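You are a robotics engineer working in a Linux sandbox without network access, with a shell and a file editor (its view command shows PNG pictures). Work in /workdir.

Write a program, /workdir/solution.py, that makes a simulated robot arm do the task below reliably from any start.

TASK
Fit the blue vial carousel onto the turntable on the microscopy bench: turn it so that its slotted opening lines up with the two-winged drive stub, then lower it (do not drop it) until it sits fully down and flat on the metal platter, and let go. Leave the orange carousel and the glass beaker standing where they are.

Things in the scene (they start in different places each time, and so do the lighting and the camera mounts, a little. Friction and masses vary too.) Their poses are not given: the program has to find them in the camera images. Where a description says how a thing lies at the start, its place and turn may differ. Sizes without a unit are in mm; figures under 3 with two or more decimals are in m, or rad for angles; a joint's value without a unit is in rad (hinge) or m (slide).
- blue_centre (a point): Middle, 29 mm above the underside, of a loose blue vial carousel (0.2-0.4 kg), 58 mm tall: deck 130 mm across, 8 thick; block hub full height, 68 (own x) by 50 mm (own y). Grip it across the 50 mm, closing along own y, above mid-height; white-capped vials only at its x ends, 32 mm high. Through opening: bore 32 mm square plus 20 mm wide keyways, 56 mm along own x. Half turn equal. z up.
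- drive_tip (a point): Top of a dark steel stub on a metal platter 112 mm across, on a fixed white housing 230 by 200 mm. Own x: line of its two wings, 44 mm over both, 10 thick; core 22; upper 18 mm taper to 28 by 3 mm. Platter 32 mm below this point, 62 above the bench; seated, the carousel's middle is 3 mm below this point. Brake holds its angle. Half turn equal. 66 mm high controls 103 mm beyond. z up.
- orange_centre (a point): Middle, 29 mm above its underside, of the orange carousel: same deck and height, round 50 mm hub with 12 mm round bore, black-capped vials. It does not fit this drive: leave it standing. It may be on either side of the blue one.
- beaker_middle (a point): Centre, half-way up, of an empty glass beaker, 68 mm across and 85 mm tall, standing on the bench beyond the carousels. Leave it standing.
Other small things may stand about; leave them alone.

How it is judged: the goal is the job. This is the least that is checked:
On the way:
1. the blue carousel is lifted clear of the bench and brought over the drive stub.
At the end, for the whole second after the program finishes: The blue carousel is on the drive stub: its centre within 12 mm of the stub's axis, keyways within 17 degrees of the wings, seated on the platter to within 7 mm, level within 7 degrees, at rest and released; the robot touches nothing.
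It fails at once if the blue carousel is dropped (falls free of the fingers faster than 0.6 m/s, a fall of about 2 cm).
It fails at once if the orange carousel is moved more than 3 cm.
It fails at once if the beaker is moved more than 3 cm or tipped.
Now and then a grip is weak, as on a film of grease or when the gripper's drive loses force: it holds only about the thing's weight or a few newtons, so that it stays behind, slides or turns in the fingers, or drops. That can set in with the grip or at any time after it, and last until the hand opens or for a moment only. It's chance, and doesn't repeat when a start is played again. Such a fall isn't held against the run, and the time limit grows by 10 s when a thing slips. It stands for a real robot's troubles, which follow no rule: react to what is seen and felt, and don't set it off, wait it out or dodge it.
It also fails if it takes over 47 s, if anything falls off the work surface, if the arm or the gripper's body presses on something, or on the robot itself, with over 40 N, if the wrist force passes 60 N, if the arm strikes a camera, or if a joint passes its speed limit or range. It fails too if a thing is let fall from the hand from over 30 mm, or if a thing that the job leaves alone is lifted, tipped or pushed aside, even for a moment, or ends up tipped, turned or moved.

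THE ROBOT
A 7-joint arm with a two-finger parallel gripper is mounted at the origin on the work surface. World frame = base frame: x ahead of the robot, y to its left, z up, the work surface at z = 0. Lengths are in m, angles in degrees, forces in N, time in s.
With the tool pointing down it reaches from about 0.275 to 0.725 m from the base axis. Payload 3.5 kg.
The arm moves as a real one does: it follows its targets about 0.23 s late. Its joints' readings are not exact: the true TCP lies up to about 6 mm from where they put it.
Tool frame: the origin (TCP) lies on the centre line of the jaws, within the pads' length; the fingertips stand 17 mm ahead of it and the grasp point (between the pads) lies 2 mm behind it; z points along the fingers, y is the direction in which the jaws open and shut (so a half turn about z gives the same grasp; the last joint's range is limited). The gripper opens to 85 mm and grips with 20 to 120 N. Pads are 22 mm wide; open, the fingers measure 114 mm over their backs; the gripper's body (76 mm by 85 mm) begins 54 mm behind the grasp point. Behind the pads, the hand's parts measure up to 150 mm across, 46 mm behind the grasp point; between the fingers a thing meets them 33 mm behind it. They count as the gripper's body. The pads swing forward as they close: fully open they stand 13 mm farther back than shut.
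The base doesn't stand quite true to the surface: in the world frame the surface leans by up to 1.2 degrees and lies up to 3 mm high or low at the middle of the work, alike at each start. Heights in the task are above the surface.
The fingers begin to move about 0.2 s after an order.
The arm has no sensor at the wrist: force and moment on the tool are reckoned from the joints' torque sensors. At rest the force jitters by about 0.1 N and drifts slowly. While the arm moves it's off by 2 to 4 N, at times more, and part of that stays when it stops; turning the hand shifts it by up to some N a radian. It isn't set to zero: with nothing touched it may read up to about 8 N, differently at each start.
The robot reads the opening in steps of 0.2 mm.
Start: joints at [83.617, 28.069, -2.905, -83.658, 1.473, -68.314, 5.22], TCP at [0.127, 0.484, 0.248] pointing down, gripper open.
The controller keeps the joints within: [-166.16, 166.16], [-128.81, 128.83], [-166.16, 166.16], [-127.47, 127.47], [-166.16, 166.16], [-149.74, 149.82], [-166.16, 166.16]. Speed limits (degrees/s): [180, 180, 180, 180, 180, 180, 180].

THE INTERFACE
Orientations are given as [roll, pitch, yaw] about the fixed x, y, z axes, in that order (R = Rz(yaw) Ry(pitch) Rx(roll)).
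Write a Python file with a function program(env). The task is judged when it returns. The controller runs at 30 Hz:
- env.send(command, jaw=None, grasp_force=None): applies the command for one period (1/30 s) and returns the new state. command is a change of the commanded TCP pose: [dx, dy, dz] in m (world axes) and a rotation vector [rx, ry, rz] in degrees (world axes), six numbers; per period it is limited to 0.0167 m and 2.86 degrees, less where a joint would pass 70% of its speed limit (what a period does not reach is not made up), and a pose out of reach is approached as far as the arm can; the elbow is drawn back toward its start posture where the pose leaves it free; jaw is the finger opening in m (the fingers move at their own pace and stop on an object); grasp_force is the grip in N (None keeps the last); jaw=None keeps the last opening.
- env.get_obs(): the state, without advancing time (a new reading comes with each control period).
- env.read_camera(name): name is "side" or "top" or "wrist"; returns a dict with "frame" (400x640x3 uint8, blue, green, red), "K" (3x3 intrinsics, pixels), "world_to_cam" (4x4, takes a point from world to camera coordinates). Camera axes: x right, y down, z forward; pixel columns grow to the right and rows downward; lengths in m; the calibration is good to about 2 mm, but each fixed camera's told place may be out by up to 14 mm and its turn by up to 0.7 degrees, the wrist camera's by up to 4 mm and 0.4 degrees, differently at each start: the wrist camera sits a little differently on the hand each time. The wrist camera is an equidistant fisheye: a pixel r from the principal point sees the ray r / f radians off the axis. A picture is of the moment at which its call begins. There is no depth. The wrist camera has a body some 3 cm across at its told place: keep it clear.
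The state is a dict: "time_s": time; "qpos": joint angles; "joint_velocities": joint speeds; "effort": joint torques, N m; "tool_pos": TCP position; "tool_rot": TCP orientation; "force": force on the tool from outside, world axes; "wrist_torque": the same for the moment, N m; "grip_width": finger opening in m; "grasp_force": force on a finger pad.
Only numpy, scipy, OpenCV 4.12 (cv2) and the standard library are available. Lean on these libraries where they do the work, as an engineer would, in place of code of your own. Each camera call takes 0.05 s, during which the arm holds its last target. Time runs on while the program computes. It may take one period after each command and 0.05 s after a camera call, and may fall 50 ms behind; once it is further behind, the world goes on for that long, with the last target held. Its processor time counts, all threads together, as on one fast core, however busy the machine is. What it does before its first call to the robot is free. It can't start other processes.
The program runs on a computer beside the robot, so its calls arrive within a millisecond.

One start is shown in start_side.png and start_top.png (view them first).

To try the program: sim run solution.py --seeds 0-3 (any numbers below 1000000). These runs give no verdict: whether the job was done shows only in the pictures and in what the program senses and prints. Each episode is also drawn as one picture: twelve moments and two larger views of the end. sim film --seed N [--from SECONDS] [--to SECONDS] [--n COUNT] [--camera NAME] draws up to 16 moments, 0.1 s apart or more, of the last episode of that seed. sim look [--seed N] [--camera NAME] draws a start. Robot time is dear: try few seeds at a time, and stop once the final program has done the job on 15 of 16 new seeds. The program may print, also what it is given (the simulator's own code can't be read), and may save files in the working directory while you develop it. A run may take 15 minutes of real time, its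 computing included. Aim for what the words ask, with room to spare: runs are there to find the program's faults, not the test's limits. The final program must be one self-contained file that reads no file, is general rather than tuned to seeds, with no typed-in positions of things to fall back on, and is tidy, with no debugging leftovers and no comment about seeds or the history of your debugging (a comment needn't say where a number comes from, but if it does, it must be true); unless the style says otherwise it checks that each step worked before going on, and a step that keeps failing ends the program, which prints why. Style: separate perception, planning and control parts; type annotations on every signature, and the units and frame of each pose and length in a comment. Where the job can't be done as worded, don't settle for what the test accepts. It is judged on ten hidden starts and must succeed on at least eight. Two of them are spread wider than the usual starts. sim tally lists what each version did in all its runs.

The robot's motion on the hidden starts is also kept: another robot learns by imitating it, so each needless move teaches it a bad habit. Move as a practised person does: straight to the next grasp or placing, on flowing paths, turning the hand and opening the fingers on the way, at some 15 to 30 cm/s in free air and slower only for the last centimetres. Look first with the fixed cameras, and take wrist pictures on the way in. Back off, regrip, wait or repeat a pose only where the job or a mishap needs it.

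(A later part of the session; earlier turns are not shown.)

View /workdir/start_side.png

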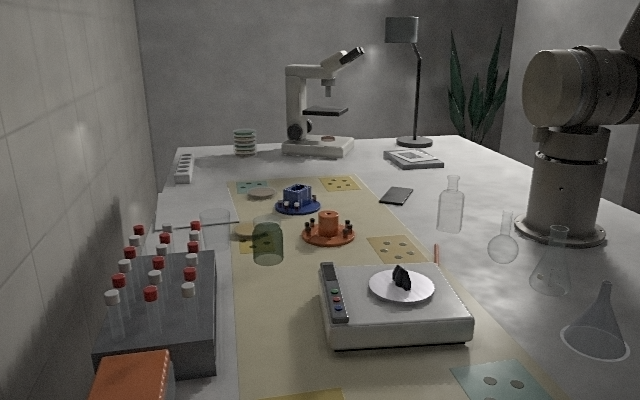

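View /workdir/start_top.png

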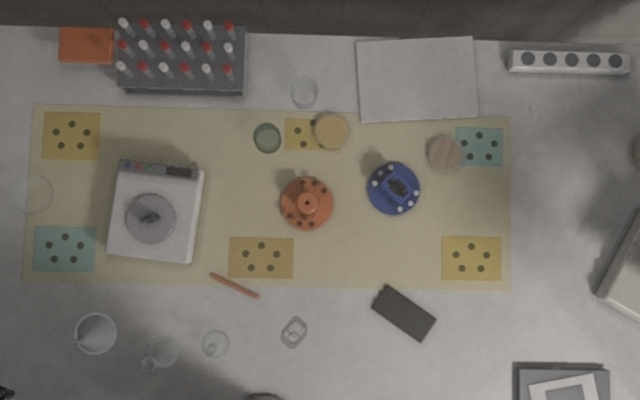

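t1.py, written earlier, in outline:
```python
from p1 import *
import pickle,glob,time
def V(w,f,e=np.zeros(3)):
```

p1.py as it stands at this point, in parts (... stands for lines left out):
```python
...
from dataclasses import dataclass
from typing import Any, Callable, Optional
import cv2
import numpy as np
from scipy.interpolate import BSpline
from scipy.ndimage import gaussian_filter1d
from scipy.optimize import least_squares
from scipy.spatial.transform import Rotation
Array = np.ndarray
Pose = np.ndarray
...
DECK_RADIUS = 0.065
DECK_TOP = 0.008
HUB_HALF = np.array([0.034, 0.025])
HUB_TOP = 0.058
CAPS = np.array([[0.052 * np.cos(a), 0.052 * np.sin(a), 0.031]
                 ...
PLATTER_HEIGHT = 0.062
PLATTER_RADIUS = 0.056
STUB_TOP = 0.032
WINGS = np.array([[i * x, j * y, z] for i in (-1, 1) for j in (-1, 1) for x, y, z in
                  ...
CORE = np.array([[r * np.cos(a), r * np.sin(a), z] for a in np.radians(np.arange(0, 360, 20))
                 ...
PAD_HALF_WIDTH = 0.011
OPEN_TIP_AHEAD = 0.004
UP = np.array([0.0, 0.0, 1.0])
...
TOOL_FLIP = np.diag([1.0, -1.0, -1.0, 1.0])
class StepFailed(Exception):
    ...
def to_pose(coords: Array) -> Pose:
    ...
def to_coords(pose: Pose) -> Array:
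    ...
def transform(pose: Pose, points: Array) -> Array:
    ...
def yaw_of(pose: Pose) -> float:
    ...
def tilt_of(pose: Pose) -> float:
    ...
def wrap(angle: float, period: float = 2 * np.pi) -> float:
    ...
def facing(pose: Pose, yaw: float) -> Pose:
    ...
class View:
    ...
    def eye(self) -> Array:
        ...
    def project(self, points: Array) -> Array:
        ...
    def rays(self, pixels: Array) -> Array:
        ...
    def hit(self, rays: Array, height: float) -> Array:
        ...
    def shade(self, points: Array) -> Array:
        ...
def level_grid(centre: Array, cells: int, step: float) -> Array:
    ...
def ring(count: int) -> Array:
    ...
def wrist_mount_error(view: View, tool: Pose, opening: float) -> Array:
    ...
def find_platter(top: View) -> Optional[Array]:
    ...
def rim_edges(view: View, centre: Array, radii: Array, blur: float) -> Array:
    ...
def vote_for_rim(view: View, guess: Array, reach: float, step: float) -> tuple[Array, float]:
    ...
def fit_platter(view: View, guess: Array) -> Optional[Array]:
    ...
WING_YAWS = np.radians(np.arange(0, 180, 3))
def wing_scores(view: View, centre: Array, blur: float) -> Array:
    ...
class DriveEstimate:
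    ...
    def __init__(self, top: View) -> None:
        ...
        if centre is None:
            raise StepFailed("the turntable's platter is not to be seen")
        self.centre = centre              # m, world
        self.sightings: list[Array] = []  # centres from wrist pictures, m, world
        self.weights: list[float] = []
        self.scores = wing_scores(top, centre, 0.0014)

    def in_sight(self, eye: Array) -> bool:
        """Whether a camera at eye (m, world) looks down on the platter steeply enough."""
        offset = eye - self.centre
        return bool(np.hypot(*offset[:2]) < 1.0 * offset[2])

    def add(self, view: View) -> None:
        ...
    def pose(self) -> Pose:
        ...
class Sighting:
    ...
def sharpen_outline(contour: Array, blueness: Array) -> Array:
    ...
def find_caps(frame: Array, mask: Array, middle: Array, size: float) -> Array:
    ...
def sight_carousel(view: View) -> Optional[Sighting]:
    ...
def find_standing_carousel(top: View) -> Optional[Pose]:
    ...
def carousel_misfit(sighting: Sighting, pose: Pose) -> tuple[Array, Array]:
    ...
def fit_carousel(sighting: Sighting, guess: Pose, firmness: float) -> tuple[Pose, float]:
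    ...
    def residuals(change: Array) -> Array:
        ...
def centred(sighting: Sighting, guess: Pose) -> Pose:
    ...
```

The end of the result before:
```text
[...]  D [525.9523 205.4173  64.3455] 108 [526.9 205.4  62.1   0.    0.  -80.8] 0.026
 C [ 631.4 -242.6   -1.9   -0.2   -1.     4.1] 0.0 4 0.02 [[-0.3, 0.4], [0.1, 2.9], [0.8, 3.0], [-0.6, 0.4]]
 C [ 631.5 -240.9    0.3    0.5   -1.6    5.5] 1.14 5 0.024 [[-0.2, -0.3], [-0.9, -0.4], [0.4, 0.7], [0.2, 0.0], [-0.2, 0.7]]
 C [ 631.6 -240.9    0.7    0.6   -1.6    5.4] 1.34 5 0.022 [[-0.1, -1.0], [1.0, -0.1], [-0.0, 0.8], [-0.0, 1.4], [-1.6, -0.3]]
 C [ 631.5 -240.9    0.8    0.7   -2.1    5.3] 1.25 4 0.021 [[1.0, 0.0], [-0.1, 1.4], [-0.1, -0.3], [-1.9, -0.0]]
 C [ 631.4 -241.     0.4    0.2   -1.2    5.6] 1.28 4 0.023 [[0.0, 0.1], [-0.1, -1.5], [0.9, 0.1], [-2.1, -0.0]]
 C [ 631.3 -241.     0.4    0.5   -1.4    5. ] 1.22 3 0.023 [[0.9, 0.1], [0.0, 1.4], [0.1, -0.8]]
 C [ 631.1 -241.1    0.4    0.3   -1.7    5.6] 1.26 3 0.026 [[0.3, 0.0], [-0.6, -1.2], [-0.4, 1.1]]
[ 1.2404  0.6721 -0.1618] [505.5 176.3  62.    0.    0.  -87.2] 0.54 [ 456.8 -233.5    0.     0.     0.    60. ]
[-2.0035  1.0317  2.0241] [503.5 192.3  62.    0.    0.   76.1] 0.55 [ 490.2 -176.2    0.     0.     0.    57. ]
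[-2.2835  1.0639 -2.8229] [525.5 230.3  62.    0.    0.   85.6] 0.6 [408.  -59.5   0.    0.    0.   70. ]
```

```bash
cd /workdir; cat >> p1.py <<'E'


def search_carousel(sighting: Sighting) -> Optional[Pose]:
    """Pose (m, world) of a carousel that may have come down at any turn and may lean on something."""
    best, best_quality = None, 0.0
    for roll, pitch in ((0, 0), (0.4, 0), (-0.4, 0), (0, 0.4), (0, -0.4)):
        lean = to_pose(np.array([0, 0, PLATTER_HEIGHT / 2, roll, pitch, 0]))
        for yaw in np.radians(np.arange(0, 180, 30)):
            guess = centred(sighting, lean @ to_pose(np.array([0, 0, 0, 0, 0, yaw])))
            pose, quality = fit_carousel(sighting, guess, 0.0)
            if quality > best_quality:
                best, best_quality = pose, quality
        if best_quality > 1.0 and tilt_of(best) < 0.1:
            break
    return best
E
cat > p2.py <<'E'


# ------------------------------------------------------------------------------------ planning
# Hand coordinates are [x, y, z] of the TCP (m, world) and [roll, pitch, yaw] of the hand frame (rad).

CRUISE_SPEED = 0.28               # m/s
ACCELERATION = 0.6                # m/s^2
TURN_RATE = np.radians(65)        # rad/s
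GRIP_HEIGHT = 0.036               # TCP above the carousel's underside, m
LOOK_HEIGHT = 0.19                # TCP height for wrist pictures, m, world
CARRY_CLEARANCE = 0.035           # carousel's underside above the stub's top, m
OVERTRAVEL = 0.008                # how far past the expected touch a set-down may feel, m
WRIST_RANGE = np.radians(155)     # usable travel of the last joint, each way


class Path:
    """A smooth, timed path that rounds the corners of a polygon of hand coordinates."""

    def __init__(self, corners: list[Array], landing: tuple[tuple[float, float], ...] = ()) -> None:
        """landing lists (distance from the end in m, speed limit in m/s)."""
        count = len(corners)
        degree = min(2, count - 1)
        knots = np.r_[[0] * degree, np.linspace(0, 1, count - degree + 1), [1] * degree]
        self.points = BSpline(knots, np.array(corners), degree)(np.linspace(0, 1, 300))
        steps = np.diff(self.points, axis=0)
        turns = np.linalg.norm(steps[:, 3:], axis=1) + 1e-9
        lengths = np.maximum(np.linalg.norm(steps[:, :3], axis=1), 0.1 * turns)
        speeds = np.minimum(CRUISE_SPEED, TURN_RATE * lengths / turns)
        if landing:
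            speeds = np.minimum(speeds, np.interp(lengths.sum() - lengths.cumsum(), *zip(*landing)))
        speeds = np.r_[0, speeds[:-1], 0]
        for i, length in enumerate(lengths):
            speeds[i + 1] = min(speeds[i + 1], np.sqrt(speeds[i] ** 2 + 2 * ACCELERATION * length))
        for i, length in reversed(list(enumerate(lengths))):
            speeds[i] = min(speeds[i], np.sqrt(speeds[i + 1] ** 2 + 2 * ACCELERATION * length))
        self.times = np.r_[0, np.cumsum(2 * lengths / (speeds[:-1] + speeds[1:]))]
        self.duration = float(self.times[-1])
        self.end = self.points[-1]

    def at(self, time: float) -> Array:
        """Hand coordinates at a time (s) after the path's start."""
        return np.array([np.interp(time, self.times, column) for column in self.points.T])


def at_height(coords: Array, height: float) -> Array:
    """The hand coordinates with the TCP at another height (m, world)."""
    return np.r_[coords[:2], height, coords[3:]]


def raised(pose: Pose, distance: float) -> Pose:
    """The pose moved by a distance (m) along its own z."""
    return pose @ to_pose(np.array([0, 0, distance, 0, 0, 0]))


def coords_near(pose: Pose, yaw: float) -> Array:
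    """Coordinates of a pose, with its yaw counted to within half a turn of the given one (rad)."""
    coords = to_coords(pose)
    coords[5] = yaw + wrap(coords[5] - yaw)
    return coords


def levelled(pose: Pose, tolerance: float) -> Pose:
    """The pose without its tilt, if that is under the tolerance (rad) and so may be mere noise."""
    return to_pose(np.r_[pose[:3, 3], 0, 0, yaw_of(pose)]) if tilt_of(pose) < tolerance else pose


def grasp_coords(carousel: Pose, yaw: float, standoff: float = 0.0) -> Array:
    """Hand coordinates that grip the hub, heading near yaw (rad), or stand off from it (m)."""
    upright = levelled(facing(carousel, yaw), np.radians(5))
    return coords_near(raised(upright, GRIP_HEIGHT + standoff), yaw)


def set_down_coords(rest: Pose, held: Pose, yaw: float) -> Array:
    """Hand coordinates that take the carousel (held: its pose in the hand frame) just past rest."""
    return coords_near(raised(facing(rest, yaw), -OVERTRAVEL) @ np.linalg.inv(held), yaw)


def choose_yaws(hand: Array, wrist_joint: float, carousel: Pose, drive: Pose) -> tuple[float, float]:
    """Hand yaws (rad) for gripping and seating that need least turning within the wrist's range."""
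    def overrun(yaw: float, pose: Pose) -> float:
        swing = np.arctan2(pose[1, 3], pose[0, 3]) - np.arctan2(hand[1], hand[0])
        return max(0.0, abs(wrist_joint + swing - (yaw - hand[5])) - WRIST_RANGE)

    def cost(yaws: tuple[float, float]) -> float:
        grip, seat = yaws
        return abs(grip - hand[5]) + 1.2 * abs(seat - grip) + 1e3 * (overrun(grip, carousel) + overrun(seat, drive))

    half_turns = np.pi * np.arange(-2, 3)
    return min(((yaw_of(carousel) + a, yaw_of(drive) + b) for a in half_turns for b in half_turns), key=cost)


def plan_reach(hand: Array, carousel: Pose, yaw: float, sight: Optional[Array]) -> Path:
    """Path down onto the hub; it bows toward the point sight (m, world), if given, to see it."""
    grasp, entry = grasp_coords(carousel, yaw), grasp_coords(carousel, yaw, 0.05)
    landing = ((0.01, 0.06), (0.05, 0.14), (0.12, CRUISE_SPEED))
    offset = np.linalg.inv(to_pose(grasp)) @ to_pose(hand)
    if np.hypot(*offset[:2, 3]) < 0.007 and np.abs(to_coords(offset)[3:]).max() < 0.1:
        return Path([hand, grasp], landing)
    if sight is None:
        over = grasp_coords(carousel, yaw, 0.11)
        return Path([hand, at_height(hand, max(hand[2], over[2])), over, entry, grasp], landing)
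    over = at_height(entry, LOOK_HEIGHT)
    via = (hand + over) / 2
    via[:2] = sight[:2] * (1 - 0.09 / np.hypot(*sight[:2]))
    return Path([hand, via, over, entry, grasp], landing)


SET_DOWN_LANDING = ((OVERTRAVEL + 0.003, 0.012), (OVERTRAVEL + 0.012, 0.045), (OVERTRAVEL + STUB_TOP, 0.055),
                    (OVERTRAVEL + STUB_TOP + 0.09, CRUISE_SPEED))


def plan_carry(hand: Array, goal: Array) -> Path:
    """Path straight up from among the things on the bench, across, and straight down over the stub."""
    entry_height = goal[2] + OVERTRAVEL + STUB_TOP
    height = max(entry_height + CARRY_CLEARANCE, hand[2] + 0.05)
    leave, arrive = at_height(hand, height), at_height(goal, height)
    share = min(0.45, 0.12 / (np.linalg.norm((arrive - leave)[:2]) + 1e-9))
    bend = (arrive - leave) * share
    return Path([hand, leave, leave + bend, arrive - bend, arrive, at_height(goal, entry_height - 0.02), goal],
                SET_DOWN_LANDING)


# ------------------------------------------------------------------------------------- control

PERIOD = 1 / 30                   # s
MAX_STEP = 0.016                  # m per period
MAX_TURN = np.radians(2.8)        # rad per period
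PICTURE_INTERVAL = 0.26           # s
OPEN_JAW = 0.085                  # m
GRIP_FORCE = 70.0                 # N
TOUCH_FORCE = 5.0                 # N
BUMP_FORCE = 14.0                 # N
ATTEMPTS = 5


class Robot:
    """The arm, its gripper and the cameras."""

    def __init__(self, env: Any) -> None:
        self.env = env
        self.state = env.get_obs()
        self.command = to_coords(self.hand)      # commanded hand coordinates
        self.forces = [self.state["force"]]      # latest readings, N, world axes
        self.mount_error = np.zeros(3)           # m, wrist camera axes
        self.mount_error = wrist_mount_error(self.look("wrist"), self.hand @ TOOL_FLIP, self.opening)

    @property
    def hand(self) -> Pose:
        """Measured hand frame to world (m)."""
        return to_pose(np.r_[self.state["tool_pos"], np.radians(self.state["tool_rot"])]) @ TOOL_FLIP

    @property
    def time(self) -> float:
        """Time (s) of the latest reading."""
        return self.state["time_s"]

    @property
    def opening(self) -> float:
        """Gap between the pads (m)."""
        return self.state["grip_width"]

    @property
    def push(self) -> Array:
        """Recent rise of the force on the tool (N, world axes), free of the reading's slow drift."""
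        return np.mean(self.forces[-2:], 0) - np.median(self.forces[:12], 0)

    def look(self, name: str) -> View:
        """Take a picture."""
        self.state = self.env.get_obs()
        shot = self.env.read_camera(name)
        camera = np.linalg.inv(shot["world_to_cam"])
        if name == "wrist":
            camera[:3, 3] += camera[:3, :3] @ self.mount_error
        return View(shot["frame"], np.asarray(shot["K"]), camera, name == "wrist")

    def step(self, target: Array, jaw: Optional[float] = None) -> None:
        """Spend one period moving toward hand coordinates; jaw (m) orders a new opening."""
        change = target - self.command
        change /= max(1.0, np.linalg.norm(change[:3]) / MAX_STEP, np.linalg.norm(change[3:]) / MAX_TURN)
        before, after = Rotation.from_euler("xyz", [self.command[3:], self.command[3:] + change[3:]])
        turn = (after * before.inv()).as_rotvec(degrees=True)
        self.state = self.env.send(np.r_[change[:3], turn], jaw=jaw, grasp_force=GRIP_FORCE)
        self.command = self.command + change
        self.forces = self.forces[-23:] + [self.state["force"]]

    def follow(self, path: Path, steer: Optional[Callable[[], Optional[Array]]] = None,
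               halt: Optional[Callable[[], bool]] = None) -> bool:
        """Run a path; False if halt() cut it short.

        steer() is called at intervals and may give new hand coordinates for the path's end.
        """
        start, steered = self.time, -np.inf
        wanted, eased, shift = np.zeros((3, 6))
        while True:
            if steer is not None and self.time - steered >= PICTURE_INTERVAL:
                steered = self.time
                goal = steer()
                wanted = wanted if goal is None else goal - path.end
            elapsed = self.env.get_obs()["time_s"] + PERIOD - start
            eased += 0.35 * (wanted * min(1.0, 2 * elapsed / path.duration) - eased)
            shift += 0.35 * (eased - shift)
            self.step(path.at(elapsed) + shift)
            if halt is not None and halt():
                return False
            if elapsed >= path.duration and np.linalg.norm((path.end + wanted - self.command)[:3]) < 0.001:
                return True

    def stay(self, margin: float = 0.0) -> None:
        """Take back the lead of the command over the arm, ending a margin (m) above where it is."""
        self.step(at_height(self.command, self.hand[2, 3] + margin))

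    def wait(self, done: Callable[[], bool], timeout: float, jaw: Optional[float] = None) -> bool:
        """Hold still, with a new opening (m) if given, until done() or the timeout (s)."""
        deadline = self.time + timeout
        self.step(self.command, jaw)
        while not done() and self.time < deadline:
            self.step(self.command)
        return done()

    def at_rest(self) -> bool:
        """Whether the arm has caught up with its command."""
        return bool(np.linalg.norm(self.hand[:3, 3] - self.command[:3]) < 0.003)

    def on_hub(self) -> bool:
        """Whether the pads stand as far apart as the hub is wide."""
        return abs(self.opening - 2 * HUB_HALF[1]) < 0.005


class Job:
    """The steps of the task, each checked before the next begins."""

    def __init__(self, robot: Robot) -> None:
        self.robot = robot
        top = robot.look("top")
        self.drive = DriveEstimate(top)
        self.carousel = find_standing_carousel(top)   # latest pose, m, world
        if self.carousel is None:
            raise StepFailed("the blue carousel is not to be seen")
        self.held = np.eye(4)                         # carousel's pose in the hand frame, m
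        self.seat_yaw = 0.0                           # hand's yaw over the stub, rad

    def run(self) -> None:
        """Pick, carry and seat the carousel, starting over from where it lies after a mishap."""
        for _ in range(ATTEMPTS):
            if self.reach() and self.grip():
                self.carry()
            self.release()
            if self.seated():
                self.withdraw()
            self.locate()
            if self.seated():
                self.withdraw()
                return
        raise StepFailed(f"the carousel is still not seated after {ATTEMPTS} attempts")

    def reach(self) -> bool:
        """Bring the open hand down around the hub, looking at the drive and the carousel on the way."""
        robot = self.robot
        yaw, self.seat_yaw = choose_yaws(robot.command, np.radians(robot.state["qpos"][6]),
                                         self.carousel, self.drive.pose)
        surveying = not self.drive.sightings
        confirmed = not surveying
        prior = self.carousel

        def height_to_go() -> float:
            return robot.command[2] - self.carousel[2, 3] - GRIP_HEIGHT

        def steer() -> Optional[Array]:
            nonlocal confirmed
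            place = robot.hand[:2, 3]
            if np.linalg.norm(place - self.carousel[:2, 3]) < 0.12 and height_to_go() > 0.02:
                sighting = sight_carousel(robot.look("wrist"))
                if sighting is not None:
                    pose, quality = fit_carousel(sighting, centred(sighting, prior) if surveying else prior, 10.0)
                    if quality:
                        self.carousel, confirmed = pose, True
            elif surveying and np.linalg.norm(place - self.drive.centre[:2]) < 0.3:
                self.drive.add(robot.look("wrist"))
            return grasp_coords(self.carousel, yaw)

        def halt() -> bool:
            blind = not (confirmed and self.drive.sightings)
            return height_to_go() < 0.05 and blind or np.linalg.norm(robot.push) > BUMP_FORCE

        path = plan_reach(robot.command, self.carousel, yaw, self.drive.centre if surveying else None)
        if robot.follow(path, steer, halt):
            return True
        print("Broke off the reach: the hand met something or had no clear view.")
        robot.stay(0.005)
        return False

    def grip(self) -> bool:
        """Close on the hub."""
        robot = self.robot
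        if robot.wait(lambda: robot.on_hub() and robot.state["grasp_force"] > GRIP_FORCE / 2, 1.2, jaw=0.0):
            return True
        if not robot.on_hub():
            print(f"The fingers closed to {robot.opening * 1e3:.0f} mm, not on the hub.")
        return robot.on_hub()

    def watch_grip(self) -> None:
        """Measure where the carousel is in the hand."""
        sighting = sight_carousel(self.robot.look("wrist"))
        hand = self.robot.hand
        if sighting is not None:
            pose, quality = fit_carousel(sighting, hand @ self.held, 5.0)
            if quality:
                self.held = levelled(np.linalg.inv(hand) @ pose, np.radians(4))
        self.carousel = hand @ self.held

    def slide(self) -> float:
        """How far (m) the carousel has slid down the pads."""
        return -self.held[2, 3] - GRIP_HEIGHT

    def lost(self) -> bool:
        """Whether the carousel has left the fingers."""
        return not self.robot.on_hub() or self.slide() > 0.04

    def carry(self) -> None:
        """Take the carousel to the stub and lower it; if it slips at the lift, put it back instead."""
        robot = self.robot
        origin = levelled(self.carousel, np.radians(5))
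        self.held = raised(np.eye(4), -GRIP_HEIGHT)
        seat = self.drive.pose

        def above_seat() -> Array:
            return (robot.hand @ self.held)[:3, 3] - seat[:3, 3]

        def slips_at_lift() -> bool:
            return self.slide() > 0.008 and np.linalg.norm(robot.hand[:2, 3] - origin[:2, 3]) < 0.03

        def steer() -> Optional[Array]:
            if np.linalg.norm(above_seat()) < 0.025:
                return None
            self.watch_grip()
            return set_down_coords(seat, self.held, self.seat_yaw)

        def halt() -> bool:
            sinking = robot.command[2] < robot.hand[2, 3]
            touch = sinking and np.linalg.norm(above_seat()) < STUB_TOP + 0.005 and robot.push[2] > TOUCH_FORCE
            return touch or np.linalg.norm(robot.push) > BUMP_FORCE or self.lost() or slips_at_lift()

        start = robot.command
        robot.follow(plan_carry(start, set_down_coords(seat, self.held, self.seat_yaw)), steer, halt)
        if self.lost():
            print("The carousel slipped out of the fingers.")
        elif np.hypot(*above_seat()[:2]) < 0.015:
            self.seat(seat)
        else:
            print("The carousel slips in the fingers or met something: putting it back.")
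            self.put_back(start)

    def lower(self, corners: list[Array]) -> None:
        """Lower the carousel along hand coordinates until it touches."""
        robot = self.robot
        robot.follow(Path([robot.command] + corners, SET_DOWN_LANDING),
                     halt=lambda: robot.push[2] > TOUCH_FORCE or not robot.on_hub())

    def put_back(self, grasp: Array) -> None:
        """Set the carousel down where it was gripped (hand coordinates)."""
        robot = self.robot
        self.lower([at_height(grasp, robot.command[2]), at_height(grasp, grasp[2] + self.slide() - OVERTRAVEL)])
        robot.stay()
        self.watch_grip()

    def seat(self, seat: Pose) -> None:
        """See that the carousel is down at seat (m, world); if it catches on the stub, ease it aside."""
        robot = self.robot
        for _ in range(ATTEMPTS):
            sideways = robot.push[:2]
            robot.stay()
            self.watch_grip()
            if self.seated() or self.lost():
                return
            print("The carousel is not down yet: easing it over the stub.")
            seat[:2, 3] += 0.004 * sideways / max(np.linalg.norm(sideways), 3.0)
            goal = set_down_coords(seat, self.held, self.seat_yaw)
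            robot.follow(Path([robot.command, at_height(goal, robot.command[2] + 0.004)]))
            robot.wait(lambda: robot.push[2] < TOUCH_FORCE / 2, 0.5)
            self.lower([goal])
        raise StepFailed("the carousel keeps catching on the stub")

    def seated(self) -> bool:
        """Whether the carousel, as last seen, is keyed onto the stub and flat on the platter."""
        relative = np.linalg.inv(self.drive.pose) @ self.carousel
        return bool(np.hypot(*relative[:2, 3]) < 0.012 and abs(relative[2, 3]) < 0.006
                    and tilt_of(relative) < np.radians(6) and abs(wrap(yaw_of(relative), np.pi)) < np.radians(17))

    def release(self) -> None:
        """Open the fingers."""
        robot = self.robot
        if not robot.wait(lambda: robot.opening > 0.062, 2.0, jaw=OPEN_JAW):
            raise StepFailed("the gripper does not open")

    def withdraw(self) -> None:
        """Raise the fingers clear of the hub, unless they already are."""
        robot = self.robot
        height = self.carousel[2, 3] + HUB_TOP + 0.06
        if robot.command[2] < height - 0.02:
            robot.follow(Path([robot.command, at_height(robot.command, height)]))

    def locate(self) -> None:
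        """Find the carousel at rest, from where the hand is or else from a better viewpoint."""
        robot = self.robot
        for _ in range(ATTEMPTS):
            sighting = sight_carousel(robot.look("wrist"))
            pose, quality = (None, 0.0) if sighting is None else fit_carousel(sighting, self.carousel, 5.0)
            if quality and np.linalg.norm(pose[:3, 3] - self.carousel[:3, 3]) < 0.005:
                if tilt_of(pose) > np.radians(45):
                    raise StepFailed("the carousel has toppled too far to be gripped")
                self.carousel = pose
                return
            if quality < 1.0 and sighting is not None:
                pose = search_carousel(sighting)
            if pose is None:
                self.go_to_viewpoint(sighting)
            else:
                self.carousel = pose
            robot.wait(robot.at_rest, 0.6)
        raise StepFailed("the carousel cannot be found upright and at rest")

    def go_to_viewpoint(self, sighting: Optional[Sighting]) -> None:
        """Take the wrist camera over the blue patch seen by it or by a fixed camera."""
        robot = self.robot
        sighting = sighting or sight_carousel(robot.look("top")) or sight_carousel(robot.look("side"))
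        above = at_height(robot.command, LOOK_HEIGHT + 0.02)
        place = above[:2] if sighting is None else sighting.view.hit(sighting.middle, HUB_TOP / 2)[:2]
        if not 0.25 < np.hypot(*place) < 0.75:
            raise StepFailed("the carousel is out of reach")
        robot.follow(Path([robot.command, above, np.r_[place, above[2], 0, 0, above[5]]]))


def program(env: Any) -> None:
    """Do the task, or print why it could not be done."""
    cv2.setNumThreads(1)
    try:
        Job(Robot(env)).run()
        print("The blue carousel is seated on the turntable.")
    except StepFailed as reason:
        print(f"Stopped: {reason}.")
E
python3 - <<'E'
s=open('/workdir/p1.py').read()
a=s.index('    def in_sight');b=s.index('    def add(')
s=s[:a]+s[b:]
open('/workdir/p1.py','w').write(s)
E
cat > p3.py <<'E'

# ---- development wrapper
import pickle, time as _t
np.set_printoptions(precision=1,suppress=True,linewidth=170)
def C(p): c=to_coords(p);return np.r_[c[:3]*1e3,np.degrees(c[3:])].round(1)
class Env:
    def __init__(s,e): s.e=e;s.L=[];s.P=[];s.t=0;s.hook=None
    def get_obs(s): return s.e.get_obs()
    def send(s,c,jaw=None,grasp_force=None):
        if s.hook: jaw=s.hook(s,jaw)
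        o=s.e.send(c,jaw=jaw,grasp_force=grasp_force);s.L.append((np.array(c),jaw,o));s.t=o['time_s'];return o
    def read_camera(s,n):
        o=s.e.get_obs();w=s.e.read_camera(n);s.P.append(dict(w,name=n,obs=o));return w
_prog=program;_fit=fit_carousel;_fp=fit_platter
HOOK=None
def program(env):
    global fit_carousel,fit_platter
    E=Env(env);E.hook=HOOK;log=[];J=[];ev=[]
    def fc(s,g,f):
        p,q=_fit(s,g,f)
        if f: log.append(f"{E.t:.2f} #{len(E.P)-1} C {C(p)} q{q:.2f} caps{len(s.caps)} hand {C(np.linalg.inv(J[0].robot.hand)@p)}");ev.append('c' if q else 'X')
        return p,q
    def fp(v,g):
        c=_fp(v,g);log.append(f"{E.t:.2f} #{len(E.P)-1} D {None if c is None else c*1e3}");ev.append('-' if c is None else 'd');return c
    fit_carousel=fc;fit_platter=fp;old={}
    for n in ('reach','grip','carry','seat','release','withdraw','locate','put_back','go_to_viewpoint'):
        def mk(n,f):
            def g(s,*a):
                J[:]=[s];E.job=s;log.append(f"{E.t:.2f} {n}");ev.append(f" {n}@{E.t:.1f} ");return f(s,*a)
            return g
        old[n]=getattr(Job,n);setattr(Job,n,mk(n,old[n]))
    try: _prog(E)
    finally:
        for n in old: setattr(Job,n,old[n])
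        k=int(E.P[1]['frame'].astype(int).sum())%100000
        print('id',k,''.join(ev))
        if J: print('drive',C(J[0].drive.pose),'rel',C(np.linalg.inv(J[0].drive.pose)@J[0].carousel))
        E.read_camera('side')
        pickle.dump(dict(L=E.L,P=E.P,log=log,drive=J[0].drive.pose,car=J[0].carousel,mount=J[0].robot.mount_error),open(f'd/run_{k}.pkl','wb'))
E
cat > mk.sh <<'E'
cat p1.py p2.py > solution.py; cat solution.py p3.py > dev.py
E
cat > show.py <<'E'
import pickle,sys,numpy as np
np.set_printoptions(precision=1,suppress=True,linewidth=170)
d=pickle.load(open(f'd/run_{sys.argv[1]}.pkl','rb'))
if len(sys.argv)==2: print('\n'.join(d['log']))
else:
  p=d['P'][0]['obs']['tool_pos'].copy()
  for i,(c,j,o) in enumerate(d['L']):
    p+=c[:3]
    if float(sys.argv[2])<=o['time_s']<=float(sys.argv[3]) and i%int(sys.argv[4])==0: print(f"{o['time_s']:.2f}",p*1e3,o['tool_pos']*1e3,o['tool_rot'][1:],o['force'],j,round(o['grip_width']*1e3,1),round(o['grasp_force']))
E
sh mk.sh; sim run dev.py --seeds 0
```

```text
seed 0: ran (12.43 s, 0.67 s of it while the program computed)
  peaks (forces smoothed over 0.04 s; joint_speed as a share of its limit): {'wrist_N': 17.46, 'joint_speed': 0.23}
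  printed:
    The carousel slips in the fingers or met something: putting it back.
    The carousel slips in the fingers or met something: putting it back.
    The carousel slips in the fingers or met something: putting it back.
    The carousel slips in the fingers or met something: putting it back.
    The carousel slips in the fingers or met something: putting it back.
    Stopped: the carousel is still not seated after 5 attempts.
    id 44383  reach@0.0 dddd--ccc grip@4.1  carry@4.6 X put_back@4.7 X release@4.8  locate@5.1 c reach@5.1  grip@5.2  carry@5.7 X put_back@5.8 X release@5.9  locate@6.3 Xc reach@7.0  grip@7.1  carry@7.6 X put_back@7.7 X release@8.2  locate@8.5 c reach@8.5  grip@8.7  carry@9.1 X put_back@9.2 X release@9.3  locate@9.7 c reach@9.7  grip@9.8  carry@10.2 X put_back@10.3 X release@10.7  locate@11.0 c
    drive [534.9 205.3  63.1   0.    0.  -84.7] rel [373.4 -41.6 -63.5  -0.4  -1.5 158. ]
seed 0 drawn, picture: /workdir/pics/film_4_0.png
1 run
```

```bash
cd /workdir; python3 show.py 44383 | head -32; python3 show.py 44383 3.3 6 1; cat > pic.py <<'E'
from t1 import *
import sys
I=[]
for a in sys.argv[1:]:
  k,ii=a.split(':');d=pickle.load(open(f'd/run_{k}.pkl','rb'))
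  for i in ii.split(','):
    w=d['P'][int(i)];v=V(w,w['name']=='wrist',d['mount']);s=sight_carousel(v);im=v.frame.copy()
    if s:
      for p in v.project(v.eye+s.outline): cv2.circle(im,tuple(p.round().astype(int)),1,(0,255,0))
      for p in v.project(v.eye+s.caps): cv2.circle(im,tuple(p.round().astype(int)),3,(0,0,255))
    I.append(im)
while len(I)%3: I.append(I[0]*0)
cv2.imwrite('d/m.png',np.vstack([np.hstack(I[i:i+3]) for i in range(0,len(I),3)]))
E
python3 pic.py 44383:4,6,7,8,10,11
```

View /workdir/d/m.png

```text
0.00 reach
1.38 #2 D [534.5 205.7  62.3]
1.67 #3 D [534.8 205.4  62.6]
1.95 #4 D [534.8 205.3  63.2]
2.23 #5 D [535.1 205.2  63.2]
2.52 #6 D None
2.80 #7 D None
3.08 #8 C [ 518.1 -167.9   -1.5   -1.    -0.7   72.2] q1.25 caps3 hand [ -61.5  -29.6 -188.6   -0.8   -0.5    0.1]
3.37 #9 C [ 518.1 -167.7   -0.7   -0.3   -1.1   71.5] q1.30 caps4 hand [ -10.9   -0.6 -144.6    0.1   -1.    -0.2]
3.65 #10 C [ 518.  -167.7   -0.4   -0.7   -1.    71.7] q1.27 caps3 hand [ -0.2   2.1 -91.1  -0.5  -1.   -0. ]
4.10 grip
4.57 carry
4.57 #11 C [ 521.9 -167.1  -18.    -0.6   -8.    71. ] q0.00 caps4 hand [  1.9  -2.4 -54.4  -0.5  -7.9  -0.7]
4.65 put_back
4.75 #12 C [ 522.7 -168.2  -19.2   -1.9   -6.2   71.8] q0.00 caps3 hand [  0.9  -2.  -55.8  -1.7  -6.2   0. ]
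4.75 release
5.10 locate
5.10 #13 C [ 520.4 -168.4   -0.6   -0.6   -0.9   72.3] q0.86 caps3 hand [  0.1  -1.9 -36.   -0.5  -0.9   0.6]
5.10 reach
5.25 grip
5.72 carry
5.72 #14 C [ 523.2 -167.8  -18.7   -1.9   -6.1   72.5] q0.00 caps3 hand [  1.6  -1.6 -55.2  -1.8  -6.1   0.3]
5.80 put_back
5.93 #15 C [ 523.7 -168.1  -17.     0.2   -4.8   73.4] q0.00 caps3 hand [  1.4  -1.2 -53.6   0.3  -4.8   1.1]
5.93 release
6.28 locate
6.28 #16 C [ 522.6 -168.4  -12.5   -3.    -3.4   73.9] q0.00 caps2 hand [  0.6  -0.9 -48.9  -2.9  -3.4   1.6]
6.95 #17 C [ 522.4 -168.8   -0.7   -0.1   -0.7   72.7] q0.92 caps3 hand [  0.2  -1.  -37.5  -0.1  -0.7   0.4]
6.95 reach
7.10 grip
7.57 carry
7.57 #18 C [ 524.5 -168.5  -18.3   -1.    -5.5   72.8] q0.00 caps3 hand [  1.1  -0.9 -54.4  -0.9  -5.5   0.1]
3.30 [ 518.5 -166.1  106.6] [ 517.7 -149.2  158.7] [-0.  71.7] [ 2.2  4.  -4.9] None 85.3 0
3.33 [ 518.4 -166.6  100.5] [ 519.  -153.4  151.6] [-0.  71.7] [ 2.4  4.1 -5. ] None 85.3 0
3.37 [ 518.3 -166.9   94.9] [ 519.9 -157.   143.9] [-0.1 71.7] [ 2.6  1.9 -5.8] None 85.3 0
3.45 [ 518.3 -167.2   82.6] [ 520.  -162.7  125.1] [-0.  71.7] [ 1.9  3.8 -5. ] None 85.3 0
3.48 [ 518.2 -167.3   78.3] [ 519.5 -164.   118.2] [-0.  71.8] [ 1.7  4.8 -5.7] None 85.3 0
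3.52 [ 518.2 -167.5   74.3] [ 519.  -165.   112.1] [-0.  71.8] [ 1.3  4.9 -6.5] None 85.3 0
3.55 [ 518.1 -167.5   70.6] [ 519.2 -166.1  106.8] [-0.  71.8] [ 1.3  4.9 -6.1] None 85.3 0
3.58 [ 518.1 -167.6   67.1] [ 519.7 -167.   101.5] [-0.  71.8] [ 2.5  4.3 -5.4] None 85.3 0
3.62 [ 518.1 -167.6   63.8] [ 519.9 -167.6   96. ] [-0.  71.8] [ 2.5  2.6 -7.2] None 85.3 0
3.65 [ 518.1 -167.7   60.7] [ 519.7 -168.    90.7] [ 0.  71.7] [ 2.6  3.8 -7.1] None 85.3 0
3.73 [ 518.1 -167.7   53.8] [ 519.5 -168.7   79. ] [ 0.  71.7] [ 2.9  4.3 -7.2] None 85.3 0
3.77 [ 518.1 -167.7   51.3] [ 519.3 -168.7   74.9] [ 0.  71.7] [ 2.6  3.4 -6.4] None 85.3 0
3.80 [ 518.  -167.7   49.1] [ 519.2 -168.6   71.3] [ 0.  71.7] [ 2.2  3.3 -6. ] None 85.3 0
3.83 [ 518.  -167.7   46.9] [ 519.4 -168.5   68.1] [ 0.  71.6] [ 2.5  3.1 -5.4] None 85.3 0
3.87 [ 518.  -167.7   44.9] [ 519.7 -168.5   65. ] [-0.  71.6] [ 2.1  3.2 -5.4] None 85.3 0
3.90 [ 518.  -167.7   43. ] [ 519.8 -168.3   61.7] [-0.  71.6] [ 2.7  3.4 -5.6] None 85.3 0
3.93 [ 518.  -167.7   41. ] [ 519.8 -168.2   58.5] [-0.  71.6] [ 1.6  4.5 -5.7] None 85.3 0
3.97 [ 518.  -167.7   39. ] [ 519.6 -168.    55.5] [-0.1 71.6] [ 1.7  4.1 -5.9] None 85.3 0
4.00 [ 518.  -167.7   37.2] [ 519.5 -167.8   52.7] [-0.1 71.6] [ 1.6  4.9 -5.2] None 85.3 0
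4.03 [ 518.  -167.7   36.3] [ 519.4 -167.7   50.2] [-0.1 71.6] [ 2.   5.2 -5.4] None 85.3 0
4.07 [ 518.  -167.7   35.7] [ 519.3 -167.8   47.8] [-0.1 71.6] [ 2.   5.4 -5.4] None 85.3 0
4.10 [ 518.  -167.7   35.5] [ 519.3 -167.9   45.6] [-0.1 71.6] [ 2.3  4.7 -5.8] None 85.3 0
4.13 [ 518.  -167.7   35.5] [ 519.3 -167.9   43.6] [-0.  71.6] [ 3.1  3.9 -5.6] 0.0 85.3 0
4.17 [ 518.  -167.7   35.5] [ 519.2 -167.9   41.7] [-0.  71.6] [ 2.6  5.1 -5.9] None 85.3 0
4.20 [ 518.  -167.7   35.5] [ 519.  -167.9   40.2] [-0.  71.6] [ 2.6  5.1 -5.8] None 85.3 0
4.23 [ 518.  -167.7   35.5] [ 518.9 -167.9   39.1] [-0.  71.6] [ 3.4  4.4 -5.9] None 85.3 0
4.27 [ 518.  -167.7   35.5] [ 518.9 -167.9   38.2] [-0.  71.6] [ 3.7  4.2 -6. ] None 85.3 0
4.30 [ 518.  -167.7   35.5] [ 519.  -167.9   37.7] [-0.  71.7] [ 3.7  4.3 -6.3] None 85.3 0
4.33 [ 518.  -167.7   35.5] [ 519.1 -168.    37.3] [-0.  71.7] [ 3.1  4.3 -6.7] None 82.0 0
4.37 [ 518.  -167.7   35.5] [ 519.2 -168.    37.1] [-0.  71.7] [ 2.9  4.1 -6.8] None 77.7 0
4.40 [ 518.  -167.7   35.5] [ 519.2 -168.1   36.9] [-0.  71.7] [ 2.8  4.1 -6.7] None 73.2 0
4.43 [ 518.  -167.7   35.5] [ 519.3 -168.1   36.8] [-0.  71.7] [ 2.9  4.4 -6.7] None 68.6 0
4.47 [ 518.  -167.7   35.5] [ 519.3 -168.1   36.7] [-0.  71.7] [ 3.   4.1 -6.5] None 63.9 0
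4.50 [ 518.  -167.7   35.5] [ 519.3 -168.1   36.5] [-0.  71.7] [ 3.1  4.  -6.3] None 59.1 0
4.53 [ 518.  -167.7   35.5] [ 519.2 -168.1   36.4] [-0.  71.7] [ 3.   4.  -6.3] None 54.1 0
4.57 [ 518.  -167.7   35.5] [ 518.9 -168.1   36.4] [-0.  71.7] [-4.7 16.1 62.8] None 49.5 62
4.65 [ 518.  -167.7   38.6] [ 520.2 -168.4   36.7] [-0.  71.7] [ 0.4  3.3 -6.9] None 49.3 73
4.68 [ 518.  -167.7   38.3] [ 520.2 -168.4   36.6] [-0.  71.7] [1.8 5.7 0.7] None 49.3 74
4.72 [ 518.  -167.7   37.9] [ 520.2 -168.4   36.6] [-0.  71.7] [2.2 5.7 4. ] None 49.3 75
4.75 [ 518.  -167.7   36.6] [ 520.2 -168.4   36.6] [-0.  71.7] [1.7 6.  5.2] None 49.3 75
4.83 [ 518.  -167.7   36.6] [ 520.2 -168.4   36.6] [-0.  71.7] [ 3.1  4.8 -1.5] 0.085 49.3 75
4.87 [ 518.  -167.7   36.6] [ 520.2 -168.4   36.6] [-0.  71.7] [ 3.2  4.6 -1.1] None 49.3 75
4.90 [ 518.  -167.7   36.6] [ 520.2 -168.4   36.6] [-0.  71.7] [ 3.1  4.8 -0.1] None 49.3 75
4.93 [ 518.  -167.7   36.6] [ 520.2 -168.4   36.6] [-0.  71.7] [3.  5.1 0.8] None 49.3 74
4.97 [ 518.  -167.7   36.6] [ 520.2 -168.4   36.6] [-0.  71.7] [2.8 5.2 1.4] None 49.3 75
5.00 [ 518.  -167.7   36.6] [ 520.2 -168.4   36.6] [-0.  71.7] [2.7 5.3 1.7] None 49.3 75
5.03 [ 518.  -167.7   36.6] [ 519.5 -168.2   36.1] [-0.  71.7] [ 2.4  4.3 -5.4] None 52.8 0
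5.07 [ 518.  -167.7   36.6] [ 518.8 -168.    35.5] [-0.  71.7] [ 2.6  3.9 -6.2] None 57.6 0
5.10 [ 518.  -167.7   36.6] [ 518.5 -167.9   35.3] [-0.  71.7] [ 2.7  3.7 -6.1] None 62.4 0
5.18 [ 519.7 -168.2   35.7] [ 518.6 -168.    35.7] [-0.  71.7] [ 2.4  3.4 -5.8] None 74.0 0
5.22 [ 520.3 -168.4   35.4] [ 518.7 -168.    35.8] [-0.  71.7] [ 2.2  3.3 -5.6] None 78.5 0
5.25 [ 520.4 -168.4   35.4] [ 518.9 -168.1   36.1] [-0.  71.7] [ 2.3  3.1 -5.9] None 82.7 0
5.28 [ 520.4 -168.4   35.4] [ 519.1 -168.1   36.2] [-0.  71.7] [ 2.6  3.3 -5.6] 0.0 84.8 0
5.32 [ 520.4 -168.4   35.4] [ 518.9 -168.2   36.1] [ 0.  71.8] [ 2.7  3.5 -6.1] None 85.0 0
5.35 [ 520.4 -168.4   35.4] [ 518.7 -168.1   35.8] [ 0.  71.9] [ 2.1  3.9 -6.2] None 85.0 0
5.38 [ 520.4 -168.4   35.4] [ 518.7 -168.1   35.6] [-0.  71.9] [ 2.   4.1 -6.1] None 85.0 0
5.42 [ 520.4 -168.4   35.4] [ 519.3 -168.2   35.8] [-0. 72.] [ 1.9  3.6 -6.2] None 85.0 0
5.45 [ 520.4 -168.4   35.4] [ 519.9 -168.4   36.1] [-0. 72.] [ 2.1  3.2 -5.8] None 85.0 0
5.48 [ 520.4 -168.4   35.4] [ 520.5 -168.5   36.2] [-0.  72.1] [ 2.2  3.4 -6.5] None 81.5 0
5.52 [ 520.4 -168.4   35.4] [ 520.9 -168.6   36.3] [-0.  72.1] [ 2.2  3.1 -6.4] None 77.2 0
5.55 [ 520.4 -168.4   35.4] [ 521.1 -168.7   36.3] [-0.  72.1] [ 2.1  3.4 -6.4] None 72.7 0
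5.58 [ 520.4 -168.4   35.4] [ 521.2 -168.8   36.3] [-0.  72.2] [ 2.   3.3 -6.5] None 68.2 0
5.62 [ 520.4 -168.4   35.4] [ 521.3 -168.8   36.3] [-0.  72.2] [ 1.8  3.4 -6.3] None 63.4 0
5.65 [ 520.4 -168.4   35.4] [ 521.3 -168.8   36.2] [-0.  72.2] [ 1.7  3.4 -6.5] None 58.6 0
5.68 [ 520.4 -168.4   35.4] [ 521.3 -168.8   36.2] [-0.  72.2] [ 1.8  3.2 -6.5] None 53.6 0
5.72 [ 520.4 -168.4   35.4] [ 521.1 -168.8   36.4] [-0.  72.2] [-7.  11.1 26.9] None 49.3 65
5.80 [ 520.4 -168.4   38.4] [ 522.1 -169.    36.6] [ 0.  72.3] [-1.4  4.5 -1.7] None 49.3 74
5.83 [ 520.4 -168.4   38.1] [ 521.9 -168.9   36.6] [-0.  72.3] [ 0.2  6.1 -2.2] None 49.3 74
5.87 [ 520.4 -168.4   37.7] [ 522.  -169.    36.6] [-0.  72.3] [ 0.8  4.9 -1.1] None 49.3 74
5.90 [ 520.4 -168.4   37.3] [ 522.1 -169.    36.5] [-0.  72.3] [1.4 5.9 2.8] None 49.3 75
5.93 [ 520.4 -168.4   36.5] [ 522.1 -169.    36.5] [-0.  72.3] [2.6 5.  0.2] None 49.3 75
```

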